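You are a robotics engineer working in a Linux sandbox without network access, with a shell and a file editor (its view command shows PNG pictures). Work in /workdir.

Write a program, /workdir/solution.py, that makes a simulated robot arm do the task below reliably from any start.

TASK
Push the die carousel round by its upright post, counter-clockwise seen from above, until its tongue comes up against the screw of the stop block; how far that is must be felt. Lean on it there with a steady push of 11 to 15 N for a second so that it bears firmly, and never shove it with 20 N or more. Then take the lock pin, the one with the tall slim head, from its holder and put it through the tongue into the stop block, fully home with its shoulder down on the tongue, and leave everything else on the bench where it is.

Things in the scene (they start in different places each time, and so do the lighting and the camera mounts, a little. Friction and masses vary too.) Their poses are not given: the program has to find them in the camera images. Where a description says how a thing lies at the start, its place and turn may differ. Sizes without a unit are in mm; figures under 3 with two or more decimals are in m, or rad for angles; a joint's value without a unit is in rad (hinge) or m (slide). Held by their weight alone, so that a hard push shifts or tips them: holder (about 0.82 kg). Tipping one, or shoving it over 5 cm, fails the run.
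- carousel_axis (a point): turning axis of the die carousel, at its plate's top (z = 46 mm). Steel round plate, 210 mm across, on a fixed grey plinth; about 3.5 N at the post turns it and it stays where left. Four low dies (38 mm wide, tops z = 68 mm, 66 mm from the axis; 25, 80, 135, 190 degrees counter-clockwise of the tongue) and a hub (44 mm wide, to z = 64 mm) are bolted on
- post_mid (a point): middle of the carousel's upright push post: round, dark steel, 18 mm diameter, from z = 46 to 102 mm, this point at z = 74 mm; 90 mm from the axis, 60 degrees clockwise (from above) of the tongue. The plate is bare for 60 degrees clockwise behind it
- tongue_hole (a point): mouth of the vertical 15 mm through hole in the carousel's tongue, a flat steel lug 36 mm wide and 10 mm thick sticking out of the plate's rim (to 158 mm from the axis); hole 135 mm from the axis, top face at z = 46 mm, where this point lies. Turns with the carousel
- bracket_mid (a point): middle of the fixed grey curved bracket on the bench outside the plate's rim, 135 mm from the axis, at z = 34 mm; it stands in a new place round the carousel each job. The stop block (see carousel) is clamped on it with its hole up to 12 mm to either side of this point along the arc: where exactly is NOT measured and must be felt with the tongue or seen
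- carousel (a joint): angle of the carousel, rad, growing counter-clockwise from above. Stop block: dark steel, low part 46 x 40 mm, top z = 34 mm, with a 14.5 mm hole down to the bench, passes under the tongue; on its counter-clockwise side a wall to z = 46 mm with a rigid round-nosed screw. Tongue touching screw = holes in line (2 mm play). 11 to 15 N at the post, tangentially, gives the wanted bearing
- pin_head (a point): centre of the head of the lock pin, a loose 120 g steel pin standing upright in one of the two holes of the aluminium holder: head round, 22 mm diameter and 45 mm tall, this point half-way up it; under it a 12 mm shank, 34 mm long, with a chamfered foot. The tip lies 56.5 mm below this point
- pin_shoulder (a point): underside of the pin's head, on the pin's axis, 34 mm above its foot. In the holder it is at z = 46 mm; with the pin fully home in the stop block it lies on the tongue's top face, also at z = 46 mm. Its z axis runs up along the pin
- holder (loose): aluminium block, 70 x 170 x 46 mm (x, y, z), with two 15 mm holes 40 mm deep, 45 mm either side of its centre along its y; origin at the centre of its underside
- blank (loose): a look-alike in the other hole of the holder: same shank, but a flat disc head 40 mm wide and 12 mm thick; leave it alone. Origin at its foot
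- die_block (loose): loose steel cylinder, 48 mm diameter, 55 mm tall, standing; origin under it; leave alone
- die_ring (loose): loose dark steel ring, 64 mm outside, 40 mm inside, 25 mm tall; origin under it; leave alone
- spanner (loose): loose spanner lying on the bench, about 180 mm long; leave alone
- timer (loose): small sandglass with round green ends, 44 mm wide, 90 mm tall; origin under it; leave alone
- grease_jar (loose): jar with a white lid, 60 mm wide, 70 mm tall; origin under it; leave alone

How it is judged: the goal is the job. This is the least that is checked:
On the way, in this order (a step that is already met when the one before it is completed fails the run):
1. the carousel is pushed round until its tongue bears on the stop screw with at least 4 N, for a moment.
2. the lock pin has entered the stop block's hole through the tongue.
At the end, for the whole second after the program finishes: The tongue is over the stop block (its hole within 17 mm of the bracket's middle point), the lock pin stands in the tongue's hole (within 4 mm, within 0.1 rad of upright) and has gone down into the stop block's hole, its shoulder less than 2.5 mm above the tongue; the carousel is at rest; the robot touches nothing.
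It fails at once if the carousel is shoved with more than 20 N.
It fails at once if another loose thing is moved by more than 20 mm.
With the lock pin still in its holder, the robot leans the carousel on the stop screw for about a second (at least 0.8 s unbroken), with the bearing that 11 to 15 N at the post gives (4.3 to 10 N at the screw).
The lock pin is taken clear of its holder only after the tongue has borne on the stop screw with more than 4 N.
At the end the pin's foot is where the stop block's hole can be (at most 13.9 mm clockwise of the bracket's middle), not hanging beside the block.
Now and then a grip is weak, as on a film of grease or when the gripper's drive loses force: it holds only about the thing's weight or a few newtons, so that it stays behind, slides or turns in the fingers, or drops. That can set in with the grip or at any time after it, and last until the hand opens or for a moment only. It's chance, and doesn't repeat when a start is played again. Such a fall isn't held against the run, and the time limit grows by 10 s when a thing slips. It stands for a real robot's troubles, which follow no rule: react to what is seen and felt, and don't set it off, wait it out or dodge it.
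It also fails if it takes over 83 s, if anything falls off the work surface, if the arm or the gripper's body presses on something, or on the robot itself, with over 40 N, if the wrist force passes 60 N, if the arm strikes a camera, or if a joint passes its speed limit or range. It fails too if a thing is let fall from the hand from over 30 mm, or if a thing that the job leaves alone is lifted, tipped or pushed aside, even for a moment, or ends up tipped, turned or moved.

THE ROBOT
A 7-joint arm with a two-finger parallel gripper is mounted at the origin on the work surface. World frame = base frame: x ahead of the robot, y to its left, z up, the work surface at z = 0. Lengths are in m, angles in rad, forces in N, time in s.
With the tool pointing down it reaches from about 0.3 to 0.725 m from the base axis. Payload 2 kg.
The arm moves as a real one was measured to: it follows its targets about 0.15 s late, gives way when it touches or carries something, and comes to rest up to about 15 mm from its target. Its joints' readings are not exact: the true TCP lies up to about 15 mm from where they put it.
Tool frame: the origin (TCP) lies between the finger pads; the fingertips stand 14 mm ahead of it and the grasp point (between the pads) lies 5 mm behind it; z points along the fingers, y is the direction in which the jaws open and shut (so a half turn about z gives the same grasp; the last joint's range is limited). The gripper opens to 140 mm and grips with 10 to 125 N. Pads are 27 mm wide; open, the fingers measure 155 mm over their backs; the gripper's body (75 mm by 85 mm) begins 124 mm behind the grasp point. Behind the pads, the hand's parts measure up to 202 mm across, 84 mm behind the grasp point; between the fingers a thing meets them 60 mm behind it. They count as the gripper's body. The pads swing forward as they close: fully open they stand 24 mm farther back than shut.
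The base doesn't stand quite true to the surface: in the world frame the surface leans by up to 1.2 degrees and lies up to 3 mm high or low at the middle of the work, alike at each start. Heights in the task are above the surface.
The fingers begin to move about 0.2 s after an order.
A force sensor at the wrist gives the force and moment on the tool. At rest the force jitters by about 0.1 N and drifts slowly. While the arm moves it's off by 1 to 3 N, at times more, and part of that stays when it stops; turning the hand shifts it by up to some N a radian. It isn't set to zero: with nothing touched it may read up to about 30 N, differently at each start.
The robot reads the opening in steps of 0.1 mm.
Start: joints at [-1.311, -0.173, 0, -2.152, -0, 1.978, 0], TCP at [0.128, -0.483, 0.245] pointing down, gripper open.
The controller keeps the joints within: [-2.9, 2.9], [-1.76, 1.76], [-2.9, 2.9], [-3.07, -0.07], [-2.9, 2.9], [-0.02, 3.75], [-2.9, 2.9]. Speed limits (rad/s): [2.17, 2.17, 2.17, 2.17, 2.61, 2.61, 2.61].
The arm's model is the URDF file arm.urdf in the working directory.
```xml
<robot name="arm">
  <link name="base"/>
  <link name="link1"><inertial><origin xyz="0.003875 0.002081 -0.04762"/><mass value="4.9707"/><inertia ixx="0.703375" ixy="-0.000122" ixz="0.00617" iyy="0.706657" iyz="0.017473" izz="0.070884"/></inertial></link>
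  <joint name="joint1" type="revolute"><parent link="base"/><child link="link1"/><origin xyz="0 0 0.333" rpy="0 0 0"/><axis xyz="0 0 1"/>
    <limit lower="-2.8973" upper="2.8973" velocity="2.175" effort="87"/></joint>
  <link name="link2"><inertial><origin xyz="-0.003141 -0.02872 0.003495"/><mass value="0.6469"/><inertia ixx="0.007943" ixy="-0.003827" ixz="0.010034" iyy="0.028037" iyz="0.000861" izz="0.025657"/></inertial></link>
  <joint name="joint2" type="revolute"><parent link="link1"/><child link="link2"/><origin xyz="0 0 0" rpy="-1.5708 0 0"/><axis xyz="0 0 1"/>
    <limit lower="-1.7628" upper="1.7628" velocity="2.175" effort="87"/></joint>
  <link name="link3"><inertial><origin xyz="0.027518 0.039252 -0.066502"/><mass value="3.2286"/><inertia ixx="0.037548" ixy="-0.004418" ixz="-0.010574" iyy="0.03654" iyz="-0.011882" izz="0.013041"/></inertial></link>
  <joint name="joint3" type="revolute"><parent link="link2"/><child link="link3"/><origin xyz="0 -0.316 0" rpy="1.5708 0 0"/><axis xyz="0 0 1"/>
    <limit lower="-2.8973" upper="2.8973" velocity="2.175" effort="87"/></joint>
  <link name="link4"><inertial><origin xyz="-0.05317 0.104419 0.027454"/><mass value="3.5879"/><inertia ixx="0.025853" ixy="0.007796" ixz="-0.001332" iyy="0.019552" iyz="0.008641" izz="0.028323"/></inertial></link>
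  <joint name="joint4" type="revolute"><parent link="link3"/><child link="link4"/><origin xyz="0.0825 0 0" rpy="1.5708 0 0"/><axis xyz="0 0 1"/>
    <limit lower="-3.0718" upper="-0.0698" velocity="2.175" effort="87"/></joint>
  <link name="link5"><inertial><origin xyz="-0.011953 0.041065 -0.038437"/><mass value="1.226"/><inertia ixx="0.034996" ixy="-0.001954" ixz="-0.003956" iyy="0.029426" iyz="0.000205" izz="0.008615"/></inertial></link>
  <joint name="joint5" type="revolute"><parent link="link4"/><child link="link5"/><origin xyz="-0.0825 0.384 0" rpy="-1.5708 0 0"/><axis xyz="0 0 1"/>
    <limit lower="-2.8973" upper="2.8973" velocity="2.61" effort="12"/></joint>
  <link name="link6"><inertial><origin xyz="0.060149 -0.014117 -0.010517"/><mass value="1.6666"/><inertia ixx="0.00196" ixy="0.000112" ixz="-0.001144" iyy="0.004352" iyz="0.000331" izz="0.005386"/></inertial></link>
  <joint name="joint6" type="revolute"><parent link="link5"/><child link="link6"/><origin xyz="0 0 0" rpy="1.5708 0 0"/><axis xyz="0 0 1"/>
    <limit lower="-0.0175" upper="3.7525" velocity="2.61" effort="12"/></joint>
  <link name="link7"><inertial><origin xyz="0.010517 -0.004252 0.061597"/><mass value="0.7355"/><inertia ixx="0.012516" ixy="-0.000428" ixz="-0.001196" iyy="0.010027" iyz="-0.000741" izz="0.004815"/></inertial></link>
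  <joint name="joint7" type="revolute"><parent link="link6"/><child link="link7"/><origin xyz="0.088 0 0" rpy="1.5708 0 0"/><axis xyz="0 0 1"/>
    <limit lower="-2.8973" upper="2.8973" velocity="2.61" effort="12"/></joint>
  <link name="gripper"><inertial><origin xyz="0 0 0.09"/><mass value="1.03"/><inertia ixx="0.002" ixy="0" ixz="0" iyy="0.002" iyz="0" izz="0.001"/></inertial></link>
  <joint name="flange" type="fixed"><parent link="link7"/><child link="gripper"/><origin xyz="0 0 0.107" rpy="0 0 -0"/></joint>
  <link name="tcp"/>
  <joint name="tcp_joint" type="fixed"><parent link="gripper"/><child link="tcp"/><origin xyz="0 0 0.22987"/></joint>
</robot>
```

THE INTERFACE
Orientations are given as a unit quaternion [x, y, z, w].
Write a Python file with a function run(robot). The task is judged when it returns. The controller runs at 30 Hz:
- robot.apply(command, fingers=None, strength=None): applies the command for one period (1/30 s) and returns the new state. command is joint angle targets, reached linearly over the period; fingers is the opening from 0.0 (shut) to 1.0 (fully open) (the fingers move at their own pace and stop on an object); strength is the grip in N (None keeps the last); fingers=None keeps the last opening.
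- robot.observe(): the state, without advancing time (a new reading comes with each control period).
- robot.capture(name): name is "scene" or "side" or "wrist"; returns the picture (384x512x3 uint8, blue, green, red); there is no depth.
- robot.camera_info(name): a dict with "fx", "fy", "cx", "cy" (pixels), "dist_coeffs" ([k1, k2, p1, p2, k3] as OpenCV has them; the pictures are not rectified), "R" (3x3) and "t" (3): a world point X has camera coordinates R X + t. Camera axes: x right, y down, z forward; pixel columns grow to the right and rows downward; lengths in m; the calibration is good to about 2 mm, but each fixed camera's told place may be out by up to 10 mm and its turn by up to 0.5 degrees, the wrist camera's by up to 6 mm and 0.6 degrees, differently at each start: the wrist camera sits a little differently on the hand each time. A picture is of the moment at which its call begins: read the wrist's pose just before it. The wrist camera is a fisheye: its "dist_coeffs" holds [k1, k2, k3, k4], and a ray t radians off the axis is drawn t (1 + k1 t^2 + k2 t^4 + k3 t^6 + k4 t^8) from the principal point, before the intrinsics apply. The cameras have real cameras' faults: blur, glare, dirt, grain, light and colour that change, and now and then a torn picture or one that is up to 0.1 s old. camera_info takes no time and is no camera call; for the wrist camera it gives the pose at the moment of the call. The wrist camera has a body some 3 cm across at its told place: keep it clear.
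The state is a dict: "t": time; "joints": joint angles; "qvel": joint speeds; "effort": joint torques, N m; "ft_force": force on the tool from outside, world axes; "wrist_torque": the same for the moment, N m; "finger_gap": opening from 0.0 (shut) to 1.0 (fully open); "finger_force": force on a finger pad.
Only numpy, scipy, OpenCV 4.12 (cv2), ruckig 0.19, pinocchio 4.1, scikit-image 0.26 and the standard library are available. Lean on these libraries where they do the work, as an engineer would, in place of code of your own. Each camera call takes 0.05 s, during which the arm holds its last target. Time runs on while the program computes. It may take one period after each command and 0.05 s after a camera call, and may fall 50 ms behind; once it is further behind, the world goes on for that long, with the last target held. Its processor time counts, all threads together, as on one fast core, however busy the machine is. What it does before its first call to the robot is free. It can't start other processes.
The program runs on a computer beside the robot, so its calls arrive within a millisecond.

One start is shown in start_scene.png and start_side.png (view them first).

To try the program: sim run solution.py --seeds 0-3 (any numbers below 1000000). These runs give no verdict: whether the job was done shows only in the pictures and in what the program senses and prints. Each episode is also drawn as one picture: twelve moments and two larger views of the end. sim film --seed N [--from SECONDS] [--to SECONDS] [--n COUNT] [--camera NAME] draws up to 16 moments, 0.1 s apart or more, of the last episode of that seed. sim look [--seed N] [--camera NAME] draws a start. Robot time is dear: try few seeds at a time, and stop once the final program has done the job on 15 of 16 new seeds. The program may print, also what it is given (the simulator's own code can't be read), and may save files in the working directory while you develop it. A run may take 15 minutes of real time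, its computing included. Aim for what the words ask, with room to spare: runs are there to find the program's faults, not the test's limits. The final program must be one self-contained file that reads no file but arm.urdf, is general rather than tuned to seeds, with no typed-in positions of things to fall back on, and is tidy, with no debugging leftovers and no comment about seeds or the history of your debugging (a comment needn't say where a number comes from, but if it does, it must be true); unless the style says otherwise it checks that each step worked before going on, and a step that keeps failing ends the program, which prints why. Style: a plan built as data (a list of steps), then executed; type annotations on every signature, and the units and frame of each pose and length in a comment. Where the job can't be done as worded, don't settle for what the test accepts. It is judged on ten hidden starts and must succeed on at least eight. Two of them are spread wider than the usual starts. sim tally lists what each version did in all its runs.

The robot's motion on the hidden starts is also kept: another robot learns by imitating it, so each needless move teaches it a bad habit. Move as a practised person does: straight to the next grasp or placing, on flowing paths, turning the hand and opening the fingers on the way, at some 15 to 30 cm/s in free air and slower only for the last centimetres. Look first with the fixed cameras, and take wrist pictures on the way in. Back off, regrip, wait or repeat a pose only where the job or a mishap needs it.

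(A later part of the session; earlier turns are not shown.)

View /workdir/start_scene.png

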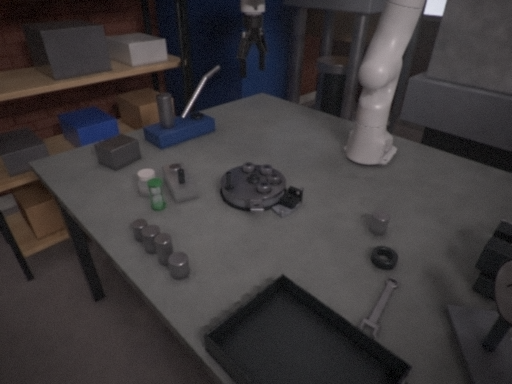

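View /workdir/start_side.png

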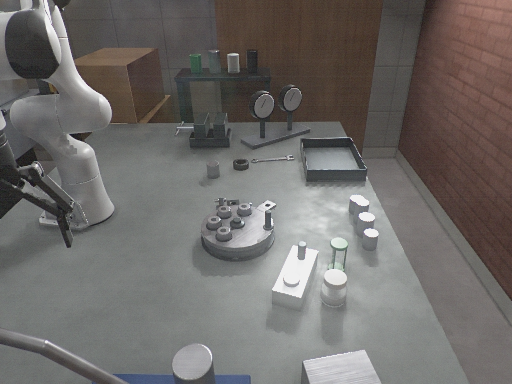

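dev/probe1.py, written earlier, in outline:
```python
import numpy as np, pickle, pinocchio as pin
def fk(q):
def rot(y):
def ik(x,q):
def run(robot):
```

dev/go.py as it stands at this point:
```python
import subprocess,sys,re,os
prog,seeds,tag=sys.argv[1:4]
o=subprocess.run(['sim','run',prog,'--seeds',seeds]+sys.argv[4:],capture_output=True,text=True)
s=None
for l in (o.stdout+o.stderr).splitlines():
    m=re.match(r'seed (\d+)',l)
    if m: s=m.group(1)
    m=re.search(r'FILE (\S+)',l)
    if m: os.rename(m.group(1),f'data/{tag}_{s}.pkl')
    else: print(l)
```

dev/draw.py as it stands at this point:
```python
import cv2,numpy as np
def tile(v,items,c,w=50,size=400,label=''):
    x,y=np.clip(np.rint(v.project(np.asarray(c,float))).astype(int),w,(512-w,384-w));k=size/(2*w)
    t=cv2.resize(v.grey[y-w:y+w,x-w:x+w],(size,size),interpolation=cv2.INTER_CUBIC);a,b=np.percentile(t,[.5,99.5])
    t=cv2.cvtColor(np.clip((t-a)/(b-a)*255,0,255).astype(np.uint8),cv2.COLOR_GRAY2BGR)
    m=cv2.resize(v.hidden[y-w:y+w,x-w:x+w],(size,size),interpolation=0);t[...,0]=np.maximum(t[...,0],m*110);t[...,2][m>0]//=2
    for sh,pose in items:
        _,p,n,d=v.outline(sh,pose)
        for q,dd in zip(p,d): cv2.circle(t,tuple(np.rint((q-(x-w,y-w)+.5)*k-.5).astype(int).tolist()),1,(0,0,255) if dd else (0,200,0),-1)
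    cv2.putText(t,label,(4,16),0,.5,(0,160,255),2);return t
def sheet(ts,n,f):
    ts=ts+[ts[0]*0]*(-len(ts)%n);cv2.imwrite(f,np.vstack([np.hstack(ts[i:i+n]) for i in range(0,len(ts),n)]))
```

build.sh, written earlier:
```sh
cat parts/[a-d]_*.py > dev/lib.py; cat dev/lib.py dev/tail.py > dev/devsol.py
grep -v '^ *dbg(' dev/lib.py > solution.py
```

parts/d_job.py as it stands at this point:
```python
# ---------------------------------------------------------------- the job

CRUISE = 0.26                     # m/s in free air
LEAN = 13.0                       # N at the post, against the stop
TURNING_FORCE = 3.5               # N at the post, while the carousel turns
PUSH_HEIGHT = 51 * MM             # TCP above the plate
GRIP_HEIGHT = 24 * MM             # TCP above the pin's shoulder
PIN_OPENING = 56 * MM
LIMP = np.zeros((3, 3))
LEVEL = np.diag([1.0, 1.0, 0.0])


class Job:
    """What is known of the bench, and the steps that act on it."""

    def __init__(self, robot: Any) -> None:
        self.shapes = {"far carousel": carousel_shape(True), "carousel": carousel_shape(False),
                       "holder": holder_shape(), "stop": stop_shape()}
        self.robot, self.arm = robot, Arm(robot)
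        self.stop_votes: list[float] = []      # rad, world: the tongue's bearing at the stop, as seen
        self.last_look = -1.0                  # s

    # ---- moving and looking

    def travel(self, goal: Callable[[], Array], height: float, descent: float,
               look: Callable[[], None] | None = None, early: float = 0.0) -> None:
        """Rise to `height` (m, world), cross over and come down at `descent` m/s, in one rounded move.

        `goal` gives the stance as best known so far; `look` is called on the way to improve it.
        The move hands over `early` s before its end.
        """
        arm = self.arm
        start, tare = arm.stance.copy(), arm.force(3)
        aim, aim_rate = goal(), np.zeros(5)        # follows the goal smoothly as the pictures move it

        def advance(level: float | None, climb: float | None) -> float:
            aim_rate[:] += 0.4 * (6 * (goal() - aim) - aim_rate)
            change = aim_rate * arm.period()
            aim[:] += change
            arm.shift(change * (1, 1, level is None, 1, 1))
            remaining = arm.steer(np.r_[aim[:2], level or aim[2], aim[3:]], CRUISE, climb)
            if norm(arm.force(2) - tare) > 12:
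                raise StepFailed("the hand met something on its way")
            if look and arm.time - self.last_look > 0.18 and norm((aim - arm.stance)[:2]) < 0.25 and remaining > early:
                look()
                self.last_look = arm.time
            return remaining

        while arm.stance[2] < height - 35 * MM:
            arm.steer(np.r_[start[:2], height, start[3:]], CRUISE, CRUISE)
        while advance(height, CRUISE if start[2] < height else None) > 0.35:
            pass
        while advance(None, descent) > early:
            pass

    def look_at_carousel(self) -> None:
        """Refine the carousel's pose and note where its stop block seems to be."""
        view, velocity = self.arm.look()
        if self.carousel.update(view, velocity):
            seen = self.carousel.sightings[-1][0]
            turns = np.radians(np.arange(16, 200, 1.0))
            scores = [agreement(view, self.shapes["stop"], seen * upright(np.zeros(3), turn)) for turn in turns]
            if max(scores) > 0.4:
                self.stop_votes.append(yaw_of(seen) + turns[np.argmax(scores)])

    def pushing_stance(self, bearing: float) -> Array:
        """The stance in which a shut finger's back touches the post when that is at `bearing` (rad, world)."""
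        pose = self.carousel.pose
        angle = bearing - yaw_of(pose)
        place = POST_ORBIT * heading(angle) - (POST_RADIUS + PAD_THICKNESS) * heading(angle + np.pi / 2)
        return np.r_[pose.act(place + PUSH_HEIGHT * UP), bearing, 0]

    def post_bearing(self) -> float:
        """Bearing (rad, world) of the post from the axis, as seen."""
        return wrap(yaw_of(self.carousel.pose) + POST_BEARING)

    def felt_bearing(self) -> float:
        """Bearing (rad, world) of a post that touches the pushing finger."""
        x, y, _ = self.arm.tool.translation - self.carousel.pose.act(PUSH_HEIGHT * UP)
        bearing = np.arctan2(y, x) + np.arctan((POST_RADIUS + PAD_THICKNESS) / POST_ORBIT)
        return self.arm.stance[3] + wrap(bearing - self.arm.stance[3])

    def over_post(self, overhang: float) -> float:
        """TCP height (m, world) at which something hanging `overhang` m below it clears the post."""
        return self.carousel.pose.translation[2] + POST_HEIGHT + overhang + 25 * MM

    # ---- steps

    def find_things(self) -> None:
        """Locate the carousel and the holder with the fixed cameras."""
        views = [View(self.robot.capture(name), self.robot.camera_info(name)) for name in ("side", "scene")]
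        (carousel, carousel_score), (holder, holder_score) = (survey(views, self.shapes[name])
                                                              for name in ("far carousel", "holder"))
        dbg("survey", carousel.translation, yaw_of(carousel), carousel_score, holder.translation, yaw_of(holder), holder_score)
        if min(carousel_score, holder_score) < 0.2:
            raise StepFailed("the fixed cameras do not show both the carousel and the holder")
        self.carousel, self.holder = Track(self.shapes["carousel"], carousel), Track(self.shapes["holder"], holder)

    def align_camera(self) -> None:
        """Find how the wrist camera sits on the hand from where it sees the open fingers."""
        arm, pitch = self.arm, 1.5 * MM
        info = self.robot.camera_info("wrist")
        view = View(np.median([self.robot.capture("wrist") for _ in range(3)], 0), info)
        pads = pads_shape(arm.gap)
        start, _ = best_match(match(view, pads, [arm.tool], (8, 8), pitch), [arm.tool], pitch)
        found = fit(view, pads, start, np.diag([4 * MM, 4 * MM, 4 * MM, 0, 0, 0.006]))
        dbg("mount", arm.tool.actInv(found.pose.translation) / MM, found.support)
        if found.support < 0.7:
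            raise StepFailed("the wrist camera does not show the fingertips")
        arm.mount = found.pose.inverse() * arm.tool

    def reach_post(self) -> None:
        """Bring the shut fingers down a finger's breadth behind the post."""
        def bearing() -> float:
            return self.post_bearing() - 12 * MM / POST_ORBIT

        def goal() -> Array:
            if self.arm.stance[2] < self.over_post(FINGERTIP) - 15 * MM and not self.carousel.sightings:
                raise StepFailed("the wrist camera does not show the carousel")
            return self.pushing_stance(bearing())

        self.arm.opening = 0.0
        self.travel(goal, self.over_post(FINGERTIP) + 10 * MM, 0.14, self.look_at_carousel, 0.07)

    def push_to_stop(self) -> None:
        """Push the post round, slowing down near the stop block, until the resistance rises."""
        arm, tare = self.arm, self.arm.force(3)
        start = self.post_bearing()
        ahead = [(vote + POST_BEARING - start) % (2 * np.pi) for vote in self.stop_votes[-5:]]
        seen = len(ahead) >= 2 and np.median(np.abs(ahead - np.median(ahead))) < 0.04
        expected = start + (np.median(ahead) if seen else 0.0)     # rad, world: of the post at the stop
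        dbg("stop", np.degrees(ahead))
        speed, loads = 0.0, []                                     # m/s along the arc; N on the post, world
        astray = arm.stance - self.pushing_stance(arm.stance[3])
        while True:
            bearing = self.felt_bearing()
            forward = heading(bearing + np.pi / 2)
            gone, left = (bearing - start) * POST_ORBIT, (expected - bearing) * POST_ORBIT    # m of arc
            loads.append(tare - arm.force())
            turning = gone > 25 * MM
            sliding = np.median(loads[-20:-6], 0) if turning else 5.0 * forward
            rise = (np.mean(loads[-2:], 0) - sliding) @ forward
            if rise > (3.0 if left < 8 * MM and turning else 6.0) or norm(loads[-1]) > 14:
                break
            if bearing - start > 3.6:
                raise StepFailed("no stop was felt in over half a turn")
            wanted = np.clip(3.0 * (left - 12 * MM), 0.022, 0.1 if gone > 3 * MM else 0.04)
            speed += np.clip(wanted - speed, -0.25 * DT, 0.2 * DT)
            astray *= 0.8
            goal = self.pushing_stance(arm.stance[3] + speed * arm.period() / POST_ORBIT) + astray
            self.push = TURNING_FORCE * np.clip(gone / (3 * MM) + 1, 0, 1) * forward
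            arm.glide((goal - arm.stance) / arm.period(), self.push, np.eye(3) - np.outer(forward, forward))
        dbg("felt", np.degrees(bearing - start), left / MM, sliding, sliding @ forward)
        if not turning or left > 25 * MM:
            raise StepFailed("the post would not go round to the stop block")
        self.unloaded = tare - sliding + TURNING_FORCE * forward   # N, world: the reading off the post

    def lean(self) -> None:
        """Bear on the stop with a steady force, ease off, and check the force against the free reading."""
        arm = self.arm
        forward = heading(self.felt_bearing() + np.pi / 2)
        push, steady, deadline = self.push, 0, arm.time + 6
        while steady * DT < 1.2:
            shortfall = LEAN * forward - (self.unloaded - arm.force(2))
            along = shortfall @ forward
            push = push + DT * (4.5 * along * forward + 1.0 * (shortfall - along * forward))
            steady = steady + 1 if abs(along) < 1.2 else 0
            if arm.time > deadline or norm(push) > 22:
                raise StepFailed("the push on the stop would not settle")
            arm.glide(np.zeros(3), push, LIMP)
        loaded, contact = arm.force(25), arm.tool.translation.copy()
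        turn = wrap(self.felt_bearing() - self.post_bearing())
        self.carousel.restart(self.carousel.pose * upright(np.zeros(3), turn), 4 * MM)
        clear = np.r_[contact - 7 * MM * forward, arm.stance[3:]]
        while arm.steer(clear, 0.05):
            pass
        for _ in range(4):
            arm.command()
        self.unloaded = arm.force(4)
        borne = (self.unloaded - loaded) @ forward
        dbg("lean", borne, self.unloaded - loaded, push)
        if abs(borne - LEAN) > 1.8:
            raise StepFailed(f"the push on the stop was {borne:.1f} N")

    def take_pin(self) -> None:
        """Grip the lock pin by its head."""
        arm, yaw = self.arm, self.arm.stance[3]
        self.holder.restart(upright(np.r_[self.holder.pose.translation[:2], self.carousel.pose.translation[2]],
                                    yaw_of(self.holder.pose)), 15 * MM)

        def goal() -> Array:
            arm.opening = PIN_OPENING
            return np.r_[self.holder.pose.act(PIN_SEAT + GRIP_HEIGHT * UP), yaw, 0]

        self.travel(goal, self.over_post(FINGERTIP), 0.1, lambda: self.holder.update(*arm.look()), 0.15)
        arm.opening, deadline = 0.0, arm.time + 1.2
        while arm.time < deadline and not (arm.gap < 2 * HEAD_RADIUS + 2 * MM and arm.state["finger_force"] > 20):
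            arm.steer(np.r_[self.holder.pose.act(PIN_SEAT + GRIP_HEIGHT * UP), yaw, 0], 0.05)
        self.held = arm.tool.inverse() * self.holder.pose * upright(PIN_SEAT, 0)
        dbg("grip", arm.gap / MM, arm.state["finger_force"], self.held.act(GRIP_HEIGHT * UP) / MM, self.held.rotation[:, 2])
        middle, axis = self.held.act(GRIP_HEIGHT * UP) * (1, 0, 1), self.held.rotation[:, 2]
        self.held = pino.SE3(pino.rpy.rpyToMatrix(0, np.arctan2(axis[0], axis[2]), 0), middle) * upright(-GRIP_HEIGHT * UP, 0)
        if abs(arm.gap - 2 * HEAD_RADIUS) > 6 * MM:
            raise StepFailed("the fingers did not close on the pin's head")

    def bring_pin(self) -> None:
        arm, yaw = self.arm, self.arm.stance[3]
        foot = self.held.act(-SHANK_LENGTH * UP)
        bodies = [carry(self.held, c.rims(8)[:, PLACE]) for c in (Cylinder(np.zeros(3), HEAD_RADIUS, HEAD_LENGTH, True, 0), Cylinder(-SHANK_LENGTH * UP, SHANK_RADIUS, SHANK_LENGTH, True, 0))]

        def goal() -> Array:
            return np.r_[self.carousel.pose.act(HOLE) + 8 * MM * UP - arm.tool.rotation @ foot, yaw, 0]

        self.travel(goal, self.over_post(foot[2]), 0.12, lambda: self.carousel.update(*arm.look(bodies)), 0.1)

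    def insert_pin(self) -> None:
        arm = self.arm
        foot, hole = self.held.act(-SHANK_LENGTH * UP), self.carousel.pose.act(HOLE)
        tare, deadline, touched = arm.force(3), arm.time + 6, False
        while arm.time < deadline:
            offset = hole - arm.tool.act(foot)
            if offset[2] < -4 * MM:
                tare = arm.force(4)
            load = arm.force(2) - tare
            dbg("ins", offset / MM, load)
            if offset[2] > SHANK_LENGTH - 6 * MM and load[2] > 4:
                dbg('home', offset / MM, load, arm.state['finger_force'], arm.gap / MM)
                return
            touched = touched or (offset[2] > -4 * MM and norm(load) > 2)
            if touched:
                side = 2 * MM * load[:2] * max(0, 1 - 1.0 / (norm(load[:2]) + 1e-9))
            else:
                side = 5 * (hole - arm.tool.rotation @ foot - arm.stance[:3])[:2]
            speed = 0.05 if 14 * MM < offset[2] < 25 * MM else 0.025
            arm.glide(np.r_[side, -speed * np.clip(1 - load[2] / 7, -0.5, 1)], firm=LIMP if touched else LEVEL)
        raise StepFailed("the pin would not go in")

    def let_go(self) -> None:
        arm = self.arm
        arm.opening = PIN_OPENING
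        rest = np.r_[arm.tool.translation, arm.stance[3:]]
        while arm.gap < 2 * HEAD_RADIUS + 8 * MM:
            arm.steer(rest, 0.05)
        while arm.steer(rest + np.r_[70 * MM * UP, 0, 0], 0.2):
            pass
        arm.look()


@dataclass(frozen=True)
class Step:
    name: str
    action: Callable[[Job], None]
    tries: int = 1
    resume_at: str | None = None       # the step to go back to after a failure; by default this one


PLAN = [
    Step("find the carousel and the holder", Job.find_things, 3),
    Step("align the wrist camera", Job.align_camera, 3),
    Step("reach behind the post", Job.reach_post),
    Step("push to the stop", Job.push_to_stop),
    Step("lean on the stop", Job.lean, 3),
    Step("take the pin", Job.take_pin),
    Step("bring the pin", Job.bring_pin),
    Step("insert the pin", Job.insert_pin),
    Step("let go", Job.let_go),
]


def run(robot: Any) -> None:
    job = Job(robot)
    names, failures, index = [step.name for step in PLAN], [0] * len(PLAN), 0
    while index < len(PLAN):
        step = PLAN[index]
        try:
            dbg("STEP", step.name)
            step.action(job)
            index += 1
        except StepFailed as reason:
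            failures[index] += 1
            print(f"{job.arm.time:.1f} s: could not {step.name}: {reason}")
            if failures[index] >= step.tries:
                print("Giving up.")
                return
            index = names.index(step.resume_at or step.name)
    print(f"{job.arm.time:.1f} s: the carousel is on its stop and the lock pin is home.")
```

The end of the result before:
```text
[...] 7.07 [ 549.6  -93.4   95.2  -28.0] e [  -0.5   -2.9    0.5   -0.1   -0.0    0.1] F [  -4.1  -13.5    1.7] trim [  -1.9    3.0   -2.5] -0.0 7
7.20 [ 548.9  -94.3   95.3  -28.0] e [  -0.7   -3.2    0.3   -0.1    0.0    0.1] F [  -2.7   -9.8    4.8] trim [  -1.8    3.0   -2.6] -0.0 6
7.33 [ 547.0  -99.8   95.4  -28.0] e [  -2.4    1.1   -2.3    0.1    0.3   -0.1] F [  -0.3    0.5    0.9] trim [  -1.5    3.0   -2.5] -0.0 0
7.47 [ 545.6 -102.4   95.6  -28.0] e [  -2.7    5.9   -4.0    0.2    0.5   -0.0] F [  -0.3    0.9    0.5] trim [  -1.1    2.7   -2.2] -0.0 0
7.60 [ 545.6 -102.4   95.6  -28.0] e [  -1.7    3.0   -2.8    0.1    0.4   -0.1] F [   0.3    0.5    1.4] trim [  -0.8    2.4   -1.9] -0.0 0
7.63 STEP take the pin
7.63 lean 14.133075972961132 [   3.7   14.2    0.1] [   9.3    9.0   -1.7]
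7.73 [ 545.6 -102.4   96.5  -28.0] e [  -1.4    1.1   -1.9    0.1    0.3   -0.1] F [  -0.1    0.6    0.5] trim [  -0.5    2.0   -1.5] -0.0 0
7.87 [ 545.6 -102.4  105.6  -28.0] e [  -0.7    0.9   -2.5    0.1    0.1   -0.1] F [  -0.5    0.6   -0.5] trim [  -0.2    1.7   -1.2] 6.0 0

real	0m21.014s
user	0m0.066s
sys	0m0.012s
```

```bash
cd /workdir; cat > dev/push.py <<'E'
import sys,pickle;sys.path.insert(0,'dev')
from lib import *;from probe1 import fk
np.set_printoptions(precision=1,suppress=True,linewidth=250,formatter={'float':lambda x:'%5.1f'%x})
for sd in sys.argv[1:]:
    d=pickle.load(open(f'data/r_{sd}.pkl','rb'));L=d['log'];m={}
    for t,a in d['msg']: m.setdefault(a[0],t)
    t=np.array([l[2]['t'] for l in L]);F=np.array([l[2]['ft_force'] for l in L]);i,j,k=[np.searchsorted(t,m[n]-1e-6) for n in('stop','felt','lean')]
    P=np.array([fk(l[2]['joints']).translation for l in L]);Y=np.array([yaw_of(fk(l[2]['joints'])) for l in L]);V=np.linalg.norm(np.gradient(P,t,axis=0),axis=1)
    f0,f1=F[i:i+8].mean(0),F[k-3:k+1].mean(0);u=((Y-Y[i])/(Y[j]-Y[i]))[:,None];T=np.c_[-np.sin(Y),np.cos(Y),0*Y]
    ld=((f0+(f1-f0)*u-F)*T).sum(1);n=(j-i)//3*3;g=lambda x:x[j-n:j].reshape(-1,3).mean(1)
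    print(sd,'shift',f1-f0,'tang %.1f'%((f1-f0)@T[j]));print(g(ld));print(g(V)*1e3)
E
python3 dev/push.py 0 1 2 3 4 5
```

```text
0 shift [ -1.3  -1.1  -0.3] tang -1.1
[  0.1  -0.0  -0.2   3.3   3.1   4.9   5.1   5.1   4.3   3.8   4.5   4.4   3.9   3.8   3.3   3.2   2.7   2.6   3.1   3.2   3.3   3.2   3.4   3.0   3.0   3.4   4.7   5.4]
[ 16.9  38.4  49.0  21.5  22.5  46.2  71.7  87.2  95.7  99.3  96.8  90.5  87.3  84.6  70.6  46.7  28.1  17.5  12.9  16.7  22.2  23.9  23.3  22.1  20.7  21.3  11.8   3.4]
1 shift [  0.2   0.7   0.2] tang 0.7
[ -0.2   0.2   0.7  -0.3   1.7   3.4   4.6   5.2   4.5   4.4   4.0   3.9   3.8   2.7   2.3   2.2   2.8   3.1   3.3   3.0   2.8   2.8   2.9   3.2   3.0   3.0   3.3   4.8   5.8]
[  2.5  22.3  47.8  51.0  18.6  12.2  36.2  71.6  91.5 100.4  99.5  93.6  84.3  62.2  37.5  21.1  12.4  14.0  21.4  26.7  25.6  20.8  18.5  19.2  20.5  22.9  19.7   1.8   2.5]
2 shift [  0.3   0.4   0.3] tang 0.5
[ -0.2   0.3   0.2   0.2   3.7   4.6   4.9   5.5   5.0   5.3   6.2   5.0   5.2   4.2   3.2   2.9   3.1   3.8   4.4   4.3   4.3   6.1   6.9]
[ 11.7  18.2  50.7  48.6  16.4  39.1  48.3  62.6  82.0  96.9 111.3 113.9 108.0  92.8  63.6  30.5  11.2  10.5  17.4  23.8  25.6   4.5   2.4]
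3 shift [ -0.2   0.1   0.1] tang 0.2
[ -0.4   0.0   0.5  -0.1   2.0   4.6   3.7   4.5   5.2   5.8   5.0   5.1   5.1   4.8   4.2   3.4   2.8   2.6   3.7   4.5   4.4   4.2   4.0   4.0   6.9]
[  5.2   9.4  40.1  58.9  30.1  27.3  45.0  56.2  73.7  93.4 107.9 113.1 109.1 104.7  96.7  73.7  41.8  15.0   8.0  14.4  22.3  25.7  24.8  20.1   1.9]
4 shift [  1.0   0.2  -0.1] tang 0.1
[ -0.3  -0.1   0.6   0.3   2.7   5.2   4.8   5.5   5.7   6.3   6.2   5.5   5.7   6.1   4.9   4.6   3.6   3.6   4.4   4.6   4.8   4.6   4.4   6.5   7.3]
[  8.4   8.5  39.5  56.7  26.3  29.5  49.0  60.0  69.4  88.9 109.7 115.0 110.4 106.6  99.8  76.1  44.9  18.5  11.1  16.6  24.0  27.0  23.1   2.5   2.6]
5 shift [ -0.0  -0.2   0.1] tang -0.2
[ -0.2   0.5   0.1  -0.0   3.6   4.4   4.6   4.6   5.7   5.3   5.1   5.6   4.6   3.8   2.8   3.4   3.8   4.2   4.6   4.4   4.3   5.4   6.1   7.6]
[  9.2  30.2  55.7  45.4  17.3  44.8  53.6  63.2  80.3 103.4 114.5 113.7 104.4  84.3  51.5  20.5   8.9  13.4  22.5  27.2  26.8  11.6   2.7   2.4]
```

```bash
cd /workdir; python3 - <<'E'
p='parts/d_job.py';s=open(p).read()
s=s.replace("""        while advance(height, CRUISE if start[2] < height else None) > 0.35:
            pass
""","""        while advance(height, CRUISE if start[2] < height else None) > 0.35 or arm.stance[2] < height - 20 * MM:
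            if arm.stance[2] > height - 25 * MM:
                arm.opening = opening
        arm.opening = opening
""")
s=s.replace("height: float, descent: float,\n","height: float, descent: float, opening: float,\n")
s=s.replace("        self.arm.opening = 0.0\n","").replace("0.14, self.look_at","0.14, 0.0, self.look_at").replace("            arm.opening = PIN_OPENING\n            return","            return").replace("(FINGERTIP), 0.1, lambda","(FINGERTIP), 0.1, PIN_OPENING, lambda").replace("0.12, lambda","0.12, 0.0, lambda")
s=s.replace("""        self.unloaded = tare - sliding + TURNING_FORCE * forward   # N, world: the reading off the post
""","""        self.unloaded = tare - sensor_shift(np.array(record)) * forward    # N, world: the reading off the post
        dbg("shift", sensor_shift(np.array(record)))
""")
s=s.replace("            turning = gone > 25","            record.append((arm.time, gone, loads[-1] @ forward))\n            turning = gone > 25").replace("speed, loads = 0.0, []   ","speed, loads, record = 0.0, [], []")
s=s.replace("class Job:",'''def sensor_shift(record: Array) -> float:
    """How much (N) turning the hand has added to the push that the wrist sensor reads.

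    `record` has rows of time (s), arc gone (m) and push read (N). The carousel's friction, drag and inertia
    are the same all the way round, so what grows with the arc is the sensor's doing.
    """
    time, gone, load = record.T
    speed = ndimage.uniform_filter1d(np.gradient(gone, time), 5)
    terms = np.c_[gone / POST_ORBIT, np.ones_like(time), speed, np.gradient(speed, time)]
    usual, spread = np.array([0, TURNING_FORCE, 12, 3]), np.array([1.2, 0.8, 4, 1.5])
    free = (gone > 6 * MM) & (gone < gone[-1] - 4 * MM)
    design, rest = terms[free] * spread, load[free] - terms[free] @ usual
    return float(np.linalg.solve(design.T @ design + np.eye(4), design.T @ rest)[0] * spread[0] * terms[-1, 0])


class Job:''')
open(p,'w').write(s)
E
sh dev/build.sh; time python3 dev/go.py dev/devsol.py 2-7 r
```

```text
seed 2: ran (16.37 s, 0.61 s of it while the program computed)
  peaks (forces smoothed over 0.04 s; joint_speed as a share of its limit): {'wrist_N': 13.23, 'joint_speed': 0.41}
  printed:
    0.00 survey [ 0.484 -0.023  0.046] -0.499 0.344 [ 0.424 -0.285  0.046] 0.266 0.511
    0.00 mount [ 5.3   -1.403  0.28 ] 0.947
    3.09 stop [59.351 59.759 59.864 59.117 59.171]
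    5.46 felt 58.864 0.766 [ 0.935  3.86  -1.335] 3.808
    5.46 shift -0.439
    7.59 lean 13.146 [ 5.131 12.222  0.964] [8.115 8.275 1.988]
    9.69 grip 19.435 59.258 [-0.048  0.609  0.155] [ 0.006  0.011 -1.   ]
    13.81 home [ 0.066 -0.742 33.541] [-2.21   1.535  8.036] 61.146 19.435
    14.9 s: the carousel is on its stop and the lock pin is home.
seed 3: ran (18.34 s, 0.59 s of it while the program computed)
  peaks (forces smoothed over 0.04 s; joint_speed as a share of its limit): {'wrist_N': 13.45, 'joint_speed': 0.39}
  printed:
    0.00 survey [ 0.467 -0.021  0.046] 0.129 0.457 [ 0.608 -0.349  0.046] 3.013 0.487
    0.00 mount [ 1.105 -0.137 -3.548] 1.000
    3.14 stop [66.874 67.627 67.039 67.057 67.109]
    5.64 felt 66.856 0.316 [-3.755  3.65  -2.351] 4.452
    5.64 shift 0.310
    7.81 lean 13.365 [-4.428 12.669  0.296] [ 0.779 12.04   1.828]
    10.79 grip 19.320 59.957 [0.055 0.476 0.32 ] [ 0.019 -0.011 -1.   ]
    15.78 home [ 0.33  -1.146 33.597] [-0.924  1.382  4.205] 40.145 20.125
    16.9 s: the carousel is on its stop and the lock pin is home.
seed 4: ran (18.17 s, 0.6 s of it while the program computed)
  peaks (forces smoothed over 0.04 s; joint_speed as a share of its limit): {'wrist_N': 12.57, 'joint_speed': 0.4}
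  printed:
    0.00 survey [0.55  0.077 0.046] -0.101 0.367 [ 0.419 -0.222  0.046] -2.697 0.469
    0.00 mount [ 0.216 -0.379  3.508] 1.000
    3.48 stop [68.085 67.787 66.942 67.049 67.145]
    5.95 felt 66.769 0.591 [-3.266  4.512 -2.374] 4.568
    5.95 shift -0.122
    8.05 lean 13.134 [-0.989 13.118  0.034] [3.235 9.853 2.158]
    10.82 grip 19.205 59.748 [-0.101  0.301  0.259] [-0.001 -0.018 -1.   ]
    15.53 home [ 0.554 -0.905 30.336] [-3.727  0.704  9.996] 61.914 19.205
    16.7 s: the carousel is on its stop and the lock pin is home.
seed 5: ran (18.18 s, 0.58 s of it while the program computed)
  peaks (forces smoothed over 0.04 s; joint_speed as a share of its limit): {'wrist_N': 13.5, 'joint_speed': 0.4}
  printed:
    0.00 survey [0.563 0.114 0.046] 0.178 0.380 [ 0.439 -0.217  0.046] -0.328 0.469
    0.00 mount [-3.275 -1.533  1.649] 1.000
    3.63 stop [61.369 61.463 58.844 59.063 59.113]
    6.13 felt 59.545 -0.678 [-3.188  4.325  1.104] 4.789
    6.13 shift 0.404
    8.30 lean 13.507 [-3.57  13.099  1.172] [ 1.105  9.374 -1.124]
    10.93 grip 19.320 59.214 [-0.009  0.263  0.288] [ 0.015 -0.012 -1.   ]
    15.58 home [ 0.281 -0.607 33.253] [-3.161  0.514  5.158] 59.501 19.320
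    16.7 s: the carousel is on its stop and the lock pin is home.
seed 6: ran (17.24 s, 0.56 s of it while the program computed)
  peaks (forces smoothed over 0.04 s; joint_speed as a share of its limit): {'wrist_N': 13.45, 'joint_speed': 0.54}
  printed:
    0.00 survey [ 0.495 -0.109  0.046] -0.058 0.368 [ 0.628 -0.329  0.046] -0.750 0.442
    0.00 mount [ 1.587 -2.09  -4.971] 1.000
    3.04 stop [91.179 91.008 90.9   90.931 90.072]
    5.88 felt 89.674 1.975 [-3.04   3.382 -2.808] 4.372
    5.88 shift 0.333
    8.07 lean 13.324 [-6.761 11.527  1.212] [-3.776 10.049 -0.231]
    10.43 grip 19.205 59.848 [-0.014  0.203  0.485] [ 0.005 -0.007 -1.   ]
    14.64 home [ 0.338 -0.727 31.272] [-2.829  1.078  8.703] 61.336 19.205
    15.8 s: the carousel is on its stop and the lock pin is home.
seed 7: ran (20.34 s, 0.59 s of it while the program computed)
  peaks (forces smoothed over 0.04 s; joint_speed as a share of its limit): {'wrist_N': 13.33, 'joint_speed': 0.4}
  printed:
    0.00 survey [0.545 0.142 0.046] 0.066 0.306 [ 0.501 -0.246  0.046] -2.780 0.409
    0.00 mount [ 2.434  1.267 -1.36 ] 1.000
    3.71 stop [95.131 94.992 93.87  93.998 94.021]
    6.74 felt 94.262 -0.379 [-4.357  1.498 -2.094] 3.865
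    6.74 shift -0.279
    8.88 lean 13.380 [-9.802  9.319  1.518] [-3.326 10.091 -0.105]
    12.22 grip 19.205 59.603 [ 0.132 -0.214  0.596] [ 0.011 -0.004 -1.   ]
    17.71 home [-0.576 -0.556 34.99 ] [-0.82  -0.186  4.086] 28.843 20.585
    18.9 s: the carousel is on its stop and the lock pin is home.
seed 2 drawn, picture: /workdir/pics/film_29_2.png
seed 3 drawn, picture: /workdir/pics/film_29_3.png
seed 4 drawn, picture: /workdir/pics/film_29_4.png
seed 5 drawn, picture: /workdir/pics/film_29_5.png
seed 6 drawn, picture: /workdir/pics/film_29_6.png
seed 7 drawn, picture: /workdir/pics/film_29_7.png
6 run

real	1m9.241s
user	0m0.051s
sys	0m0.023s
```

```bash
cd /workdir; cat > dev/held.py <<'E'
import sys,pickle;sys.path.insert(0,'dev')
from lib import *;from probe1 import fk;from draw import *
np.set_printoptions(precision=1,suppress=True,linewidth=250,formatter={'float':lambda x:'%5.1f'%x})
ts=[]
for sd in sys.argv[1:]:
    d=pickle.load(open(f'data/r_{sd}.pkl','rb'));mt=pino.SE3(d['mount'])
    P=[p for p in d['pics'] if p[0]=='wrist' and 10<p[1]['finger_gap']*140<24 and p[1]['finger_force']>1]
    for n,st,ci,im in [P[0],P[len(P)//2],P[-2],P[-1],d['pics'][-1]]:
        v=View(im,ci);T=fk(st['joints']);v.pose=T*mt*T.inverse()*v.pose;ts.append(tile(v,[],T.translation,24,270,'%s %.1f'%(sd,st['t'])))
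    hole=pino.SE3([t for t in d['track'] if t[1]=='carousel'][-1][5]).act(HOLE)
    for n,st,ci,im in d['pics'][-3:-1]: ts.append(tile(View(im,ci),[],hole,28,270))
    print(sd,'ff',' '.join('%d'%l[2]['finger_force'] for l in d['log'][::3] if 10<l[2]['finger_gap']*140<24))
    I=np.array([np.r_[a[1],a[2]] for t,a in d['msg'] if a[0]=='ins']);print(I[::2].T)
sheet(ts,7,'pics/w.png')
E
python3 dev/held.py 2 3 4 5 6 7
```

View /workdir/pics/w.png

```text
2 ff 0 59 58 58 58 58 58 58 58 58 58 58 58 58 58 58 58 58 58 58 58 58 58 58 58 58 58 58 58 58 58 58 58 58 58 58 58 58 58 59 59
[[  0.2   0.4   0.1  -0.2  -0.1  -0.1  -0.2  -0.3  -0.3  -0.2  -0.1   0.0   0.1   0.2   0.1   0.1  -0.0  -0.2   0.0   0.2   0.2   0.1]
 [  0.3   0.4   0.3   0.3   0.1   0.0  -0.1  -0.1  -0.2  -0.2  -0.2  -0.3  -0.3  -0.3  -0.3  -0.4  -0.4  -0.5  -0.5  -0.6  -0.7  -0.7]
 [ -8.4  -7.9  -7.7  -6.2  -3.9  -1.4   1.0   2.9   4.6   6.0   7.5   9.0  10.5  12.2  13.9  15.6  17.4  19.9  23.4  27.2  31.0  33.5]
 [ -0.1  -0.2   0.2   0.0  -0.2   0.1   0.1  -0.1  -0.0   0.1   0.2   0.2  -0.1   0.0   0.1   0.1  -0.0  -0.1  -0.1   0.4  -0.2  -2.2]
 [  0.1  -0.1  -0.1   0.0   0.0   0.2   0.5   0.7   0.4   0.5   0.5   0.5   0.5   0.9   0.9   0.7   0.8   1.2   0.9   1.2   1.1   1.5]
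 [ -0.1   0.4   0.4  -0.1   0.1  -0.1  -0.4  -0.2  -0.4  -0.5  -0.3  -0.1  -0.3  -0.2  -0.4  -0.4  -0.1   0.3  -0.1  -0.1  -0.7   8.0]]
3 ff 0 59 59 59 44 39 39 39 39 39 39 39 39 39 39 39 39 39 39 39 39 39 39 39 39 39 39 39 39 39 39 39 39 39 39 39 39 39 39 39 39 39 39 39 39 39 39 40 39 39
[[ -0.6   0.7   1.2   0.6  -0.5  -1.1  -1.2  -0.8  -0.2  -0.0   0.1   0.1   0.2   0.2   0.2   0.2   0.2   0.2   0.4   0.5   0.5   0.6   0.3]
 [  0.4   0.8   0.9   0.7   0.4   0.0  -0.2  -0.4  -0.6  -0.6  -0.6  -0.6  -0.6  -0.6  -0.6  -0.7  -0.7  -0.8  -0.8  -0.8  -0.9  -1.0  -1.1]
 [-10.1  -8.3  -7.9  -6.9  -5.1  -2.8  -0.4   1.9   3.6   5.3   6.7   8.2   9.8  11.4  13.1  14.8  16.4  18.5  21.5  25.1  28.8  32.1  33.6]
 [  0.4  -0.0  -0.0  -0.2  -0.0   0.0   0.2  -0.4   0.0   0.1  -0.1  -0.2   0.0   0.2  -0.3  -0.3   0.1  -0.2   0.0  -0.1  -0.1   0.1  -0.9]
 [  0.2  -0.1  -0.1   0.1  -0.1  -0.2   0.1   0.9   0.1   0.2   0.5   0.2   0.4   0.8   0.9   1.1   1.3   1.3   1.8   1.8   2.3   2.2   1.4]
 [ -0.0   0.1   0.6   0.1  -0.0  -0.4  -0.5   0.6  -0.3  -0.3  -0.2  -0.3  -0.0   0.2   0.1  -0.0  -0.0   0.5   0.2  -0.0   0.3  -0.3   4.2]]
4 ff 0 0 59 59 59 59 59 59 59 59 59 59 59 59 59 59 59 59 59 59 59 59 59 59 59 59 59 59 59 59 59 59 59 59 59 59 59 59 59 59 59 59 59 59 59 61 59 59
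[[  0.1   0.6   0.9   0.3  -0.6  -0.9  -0.1   0.0  -0.1   0.0   0.1   0.2   0.3   0.4   0.4   0.4   0.4   0.4   0.5   0.7   0.8]
 [  0.9   1.0   1.0   0.7   0.2  -0.1  -0.5  -0.7  -0.7  -0.8  -0.7  -0.7  -0.6  -0.6  -0.7  -0.7  -0.7  -0.8  -0.8  -0.8  -0.8]
 [-10.3  -8.2  -7.4  -6.1  -4.2  -2.0   0.0   1.7   3.3   4.8   6.3   8.0   9.7  11.4  13.1  14.7  16.4  18.4  21.4  25.1  29.0]
 [ -0.1  -0.1  -0.0  -0.1   0.3  -0.2  -0.8  -0.2  -0.3  -0.1  -0.2  -0.1  -0.4  -0.4  -0.5  -0.4  -0.4  -0.5  -0.3  -0.8  -1.2]
 [ -0.1  -0.1   0.1  -0.1  -0.1  -0.1   0.7   0.3   0.4   0.2   0.2   0.6   0.5   0.5   0.6   0.8   0.8   1.2   0.9   1.1   1.6]
 [  0.1   0.1   0.5   0.1  -0.0   0.5   0.9  -0.1  -0.3  -0.3   0.0  -0.4  -0.3  -0.2  -0.3  -0.3  -0.1   0.4   0.3   0.2  -0.0]]
5 ff 0 58 58 58 58 58 58 58 58 58 58 58 58 58 58 58 58 58 58 58 58 58 58 58 58 59 59 59 59 59 59 59 59 59 59 59 59 59 59 59 59 59 59 59 59 59
[[  0.3   0.8   1.4   0.5  -0.8  -1.3  -1.0  -0.5   0.1   0.4   0.3   0.3   0.3   0.3   0.3   0.3   0.3   0.4   0.5   0.5   0.5   0.5   0.3]
 [  1.2   1.3   1.3   0.7  -0.2  -0.5  -0.5  -0.3  -0.1  -0.0  -0.1  -0.1  -0.2  -0.2  -0.2  -0.3  -0.3  -0.3  -0.3  -0.3  -0.5  -0.5  -0.6]
 [-11.4  -8.3  -6.9  -5.7  -4.2  -2.3  -0.3   1.6   3.3   4.8   6.3   7.8   9.4  11.0  12.7  14.3  15.8  17.8  20.7  24.3  27.9  31.3  33.3]
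 [ -0.3   0.1  -0.1   0.2  -0.0   0.1  -0.1  -0.4  -0.4  -0.2  -0.3  -0.4  -0.5  -0.4  -0.4  -0.6  -0.8  -1.2  -1.1  -0.6  -0.7  -1.1  -2.3]
 [ -0.1   0.3  -0.2  -0.1   0.0   0.0  -0.0   0.1   0.3   0.1   0.1  -0.1   0.1   0.1   0.4   0.6   0.4   0.4   0.3   0.3   0.5   0.6   0.4]
 [ -0.7   0.4   0.4  -0.1   0.0   0.2   0.0   0.3   0.1   0.3   0.3   0.3   0.5   0.3   0.4   0.3   0.1   0.8   0.6  -0.2  -0.0  -0.0   1.7]]
6 ff 0 0 59 59 59 59 59 59 59 59 59 59 59 59 59 59 59 59 59 59 59 59 59 59 59 59 59 59 59 59 59 59 59 59 59 59 59 59 59 59 61 60 59
[[ -0.4  -0.1  -0.0  -0.1  -0.3  -0.4  -0.3   0.3   0.4   0.4   0.4   0.4   0.4   0.4   0.4   0.5   0.5   0.5   0.5   0.6   0.5   0.5]
 [  0.1   0.2   0.2   0.2  -0.0  -0.2  -0.3  -0.3  -0.3  -0.3  -0.3  -0.3  -0.3  -0.3  -0.4  -0.4  -0.5  -0.5  -0.5  -0.6  -0.7  -0.8]
 [-11.2  -7.9  -6.4  -5.0  -3.5  -1.9  -0.2   1.6   3.2   4.9   6.4   8.0   9.5  11.1  12.7  14.3  15.8  17.7  20.5  23.7  27.1  30.3]
 [ -0.0  -0.2  -0.0  -0.1  -0.2   0.1  -0.1  -0.0   0.0  -0.3  -0.2  -0.4  -0.5  -0.6  -0.8  -0.5  -0.7  -0.8  -1.2  -0.8  -0.7  -0.6]
 [  0.2  -0.4  -0.1   0.1   0.1   0.4   0.4   0.2   0.3   0.5   0.3   0.5   0.8   0.7   1.0   1.2   1.0   1.6   1.5   1.4   1.0   0.8]
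 [ -0.4  -0.1   0.5   0.1   0.1   0.1   0.7   0.3   0.0   0.5   0.5   0.2   0.1   0.4   0.6   0.6   0.6   1.2   1.0   0.4   0.5   0.3]]
7 ff 0 0 59 59 59 33 28 28 28 28 28 28 28 28 28 28 28 28 28 28 28 28 28 28 28 28 28 28 28 28 28 28 28 28 28 28 28 28 28 28 28 28 28 28 28 28 28 28 28 28 28 28 28 28 28 28
[[  0.1   0.5   0.7   0.2  -0.4  -0.6  -0.5  -0.5  -0.4  -0.3  -0.1   0.0   0.1   0.2   0.1   0.1  -0.0  -0.1   0.1   0.4   0.4   0.3  -0.2  -0.6  -0.6  -0.6  -0.6]
 [  0.2   0.5   0.6   0.4   0.1  -0.1  -0.2  -0.2  -0.2  -0.1  -0.0   0.0   0.1   0.1   0.0  -0.0  -0.1  -0.1  -0.1  -0.0  -0.0  -0.2  -0.5  -0.6  -0.6  -0.6  -0.6]
 [-10.6  -8.4  -7.9  -6.8  -4.7  -2.3   0.0   2.1   3.8   5.3   6.8   8.3   9.9  11.6  13.3  15.0  16.8  19.3  22.9  26.8  30.7  33.9  34.8  34.8  34.9  34.9  35.0]
 [ -0.1  -0.0   0.1  -0.1   0.1   0.2  -0.0   0.2   0.2   0.2   0.1   0.3   0.3   0.4   0.1  -0.1   0.1   0.3   0.2   0.3   0.4  -0.1  -0.6  -0.3  -0.6  -0.8  -0.8]
 [ -0.1  -0.1  -0.1   0.1  -0.1  -0.0  -0.2  -0.2  -0.2   0.2  -0.0   0.1  -0.1  -0.1  -0.2  -0.2  -0.3   0.0   0.0  -0.2  -0.3  -0.3  -0.2  -0.3  -0.0  -0.1  -0.2]
 [ -0.0  -0.0   0.7   0.1  -0.2  -0.6  -0.6  -0.5  -0.4  -0.3  -0.4  -0.2  -0.4  -0.4  -0.5  -0.3  -0.1   0.0  -0.1   0.2  -0.3   0.7   2.1   1.1   2.0   3.4   4.0]]
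```

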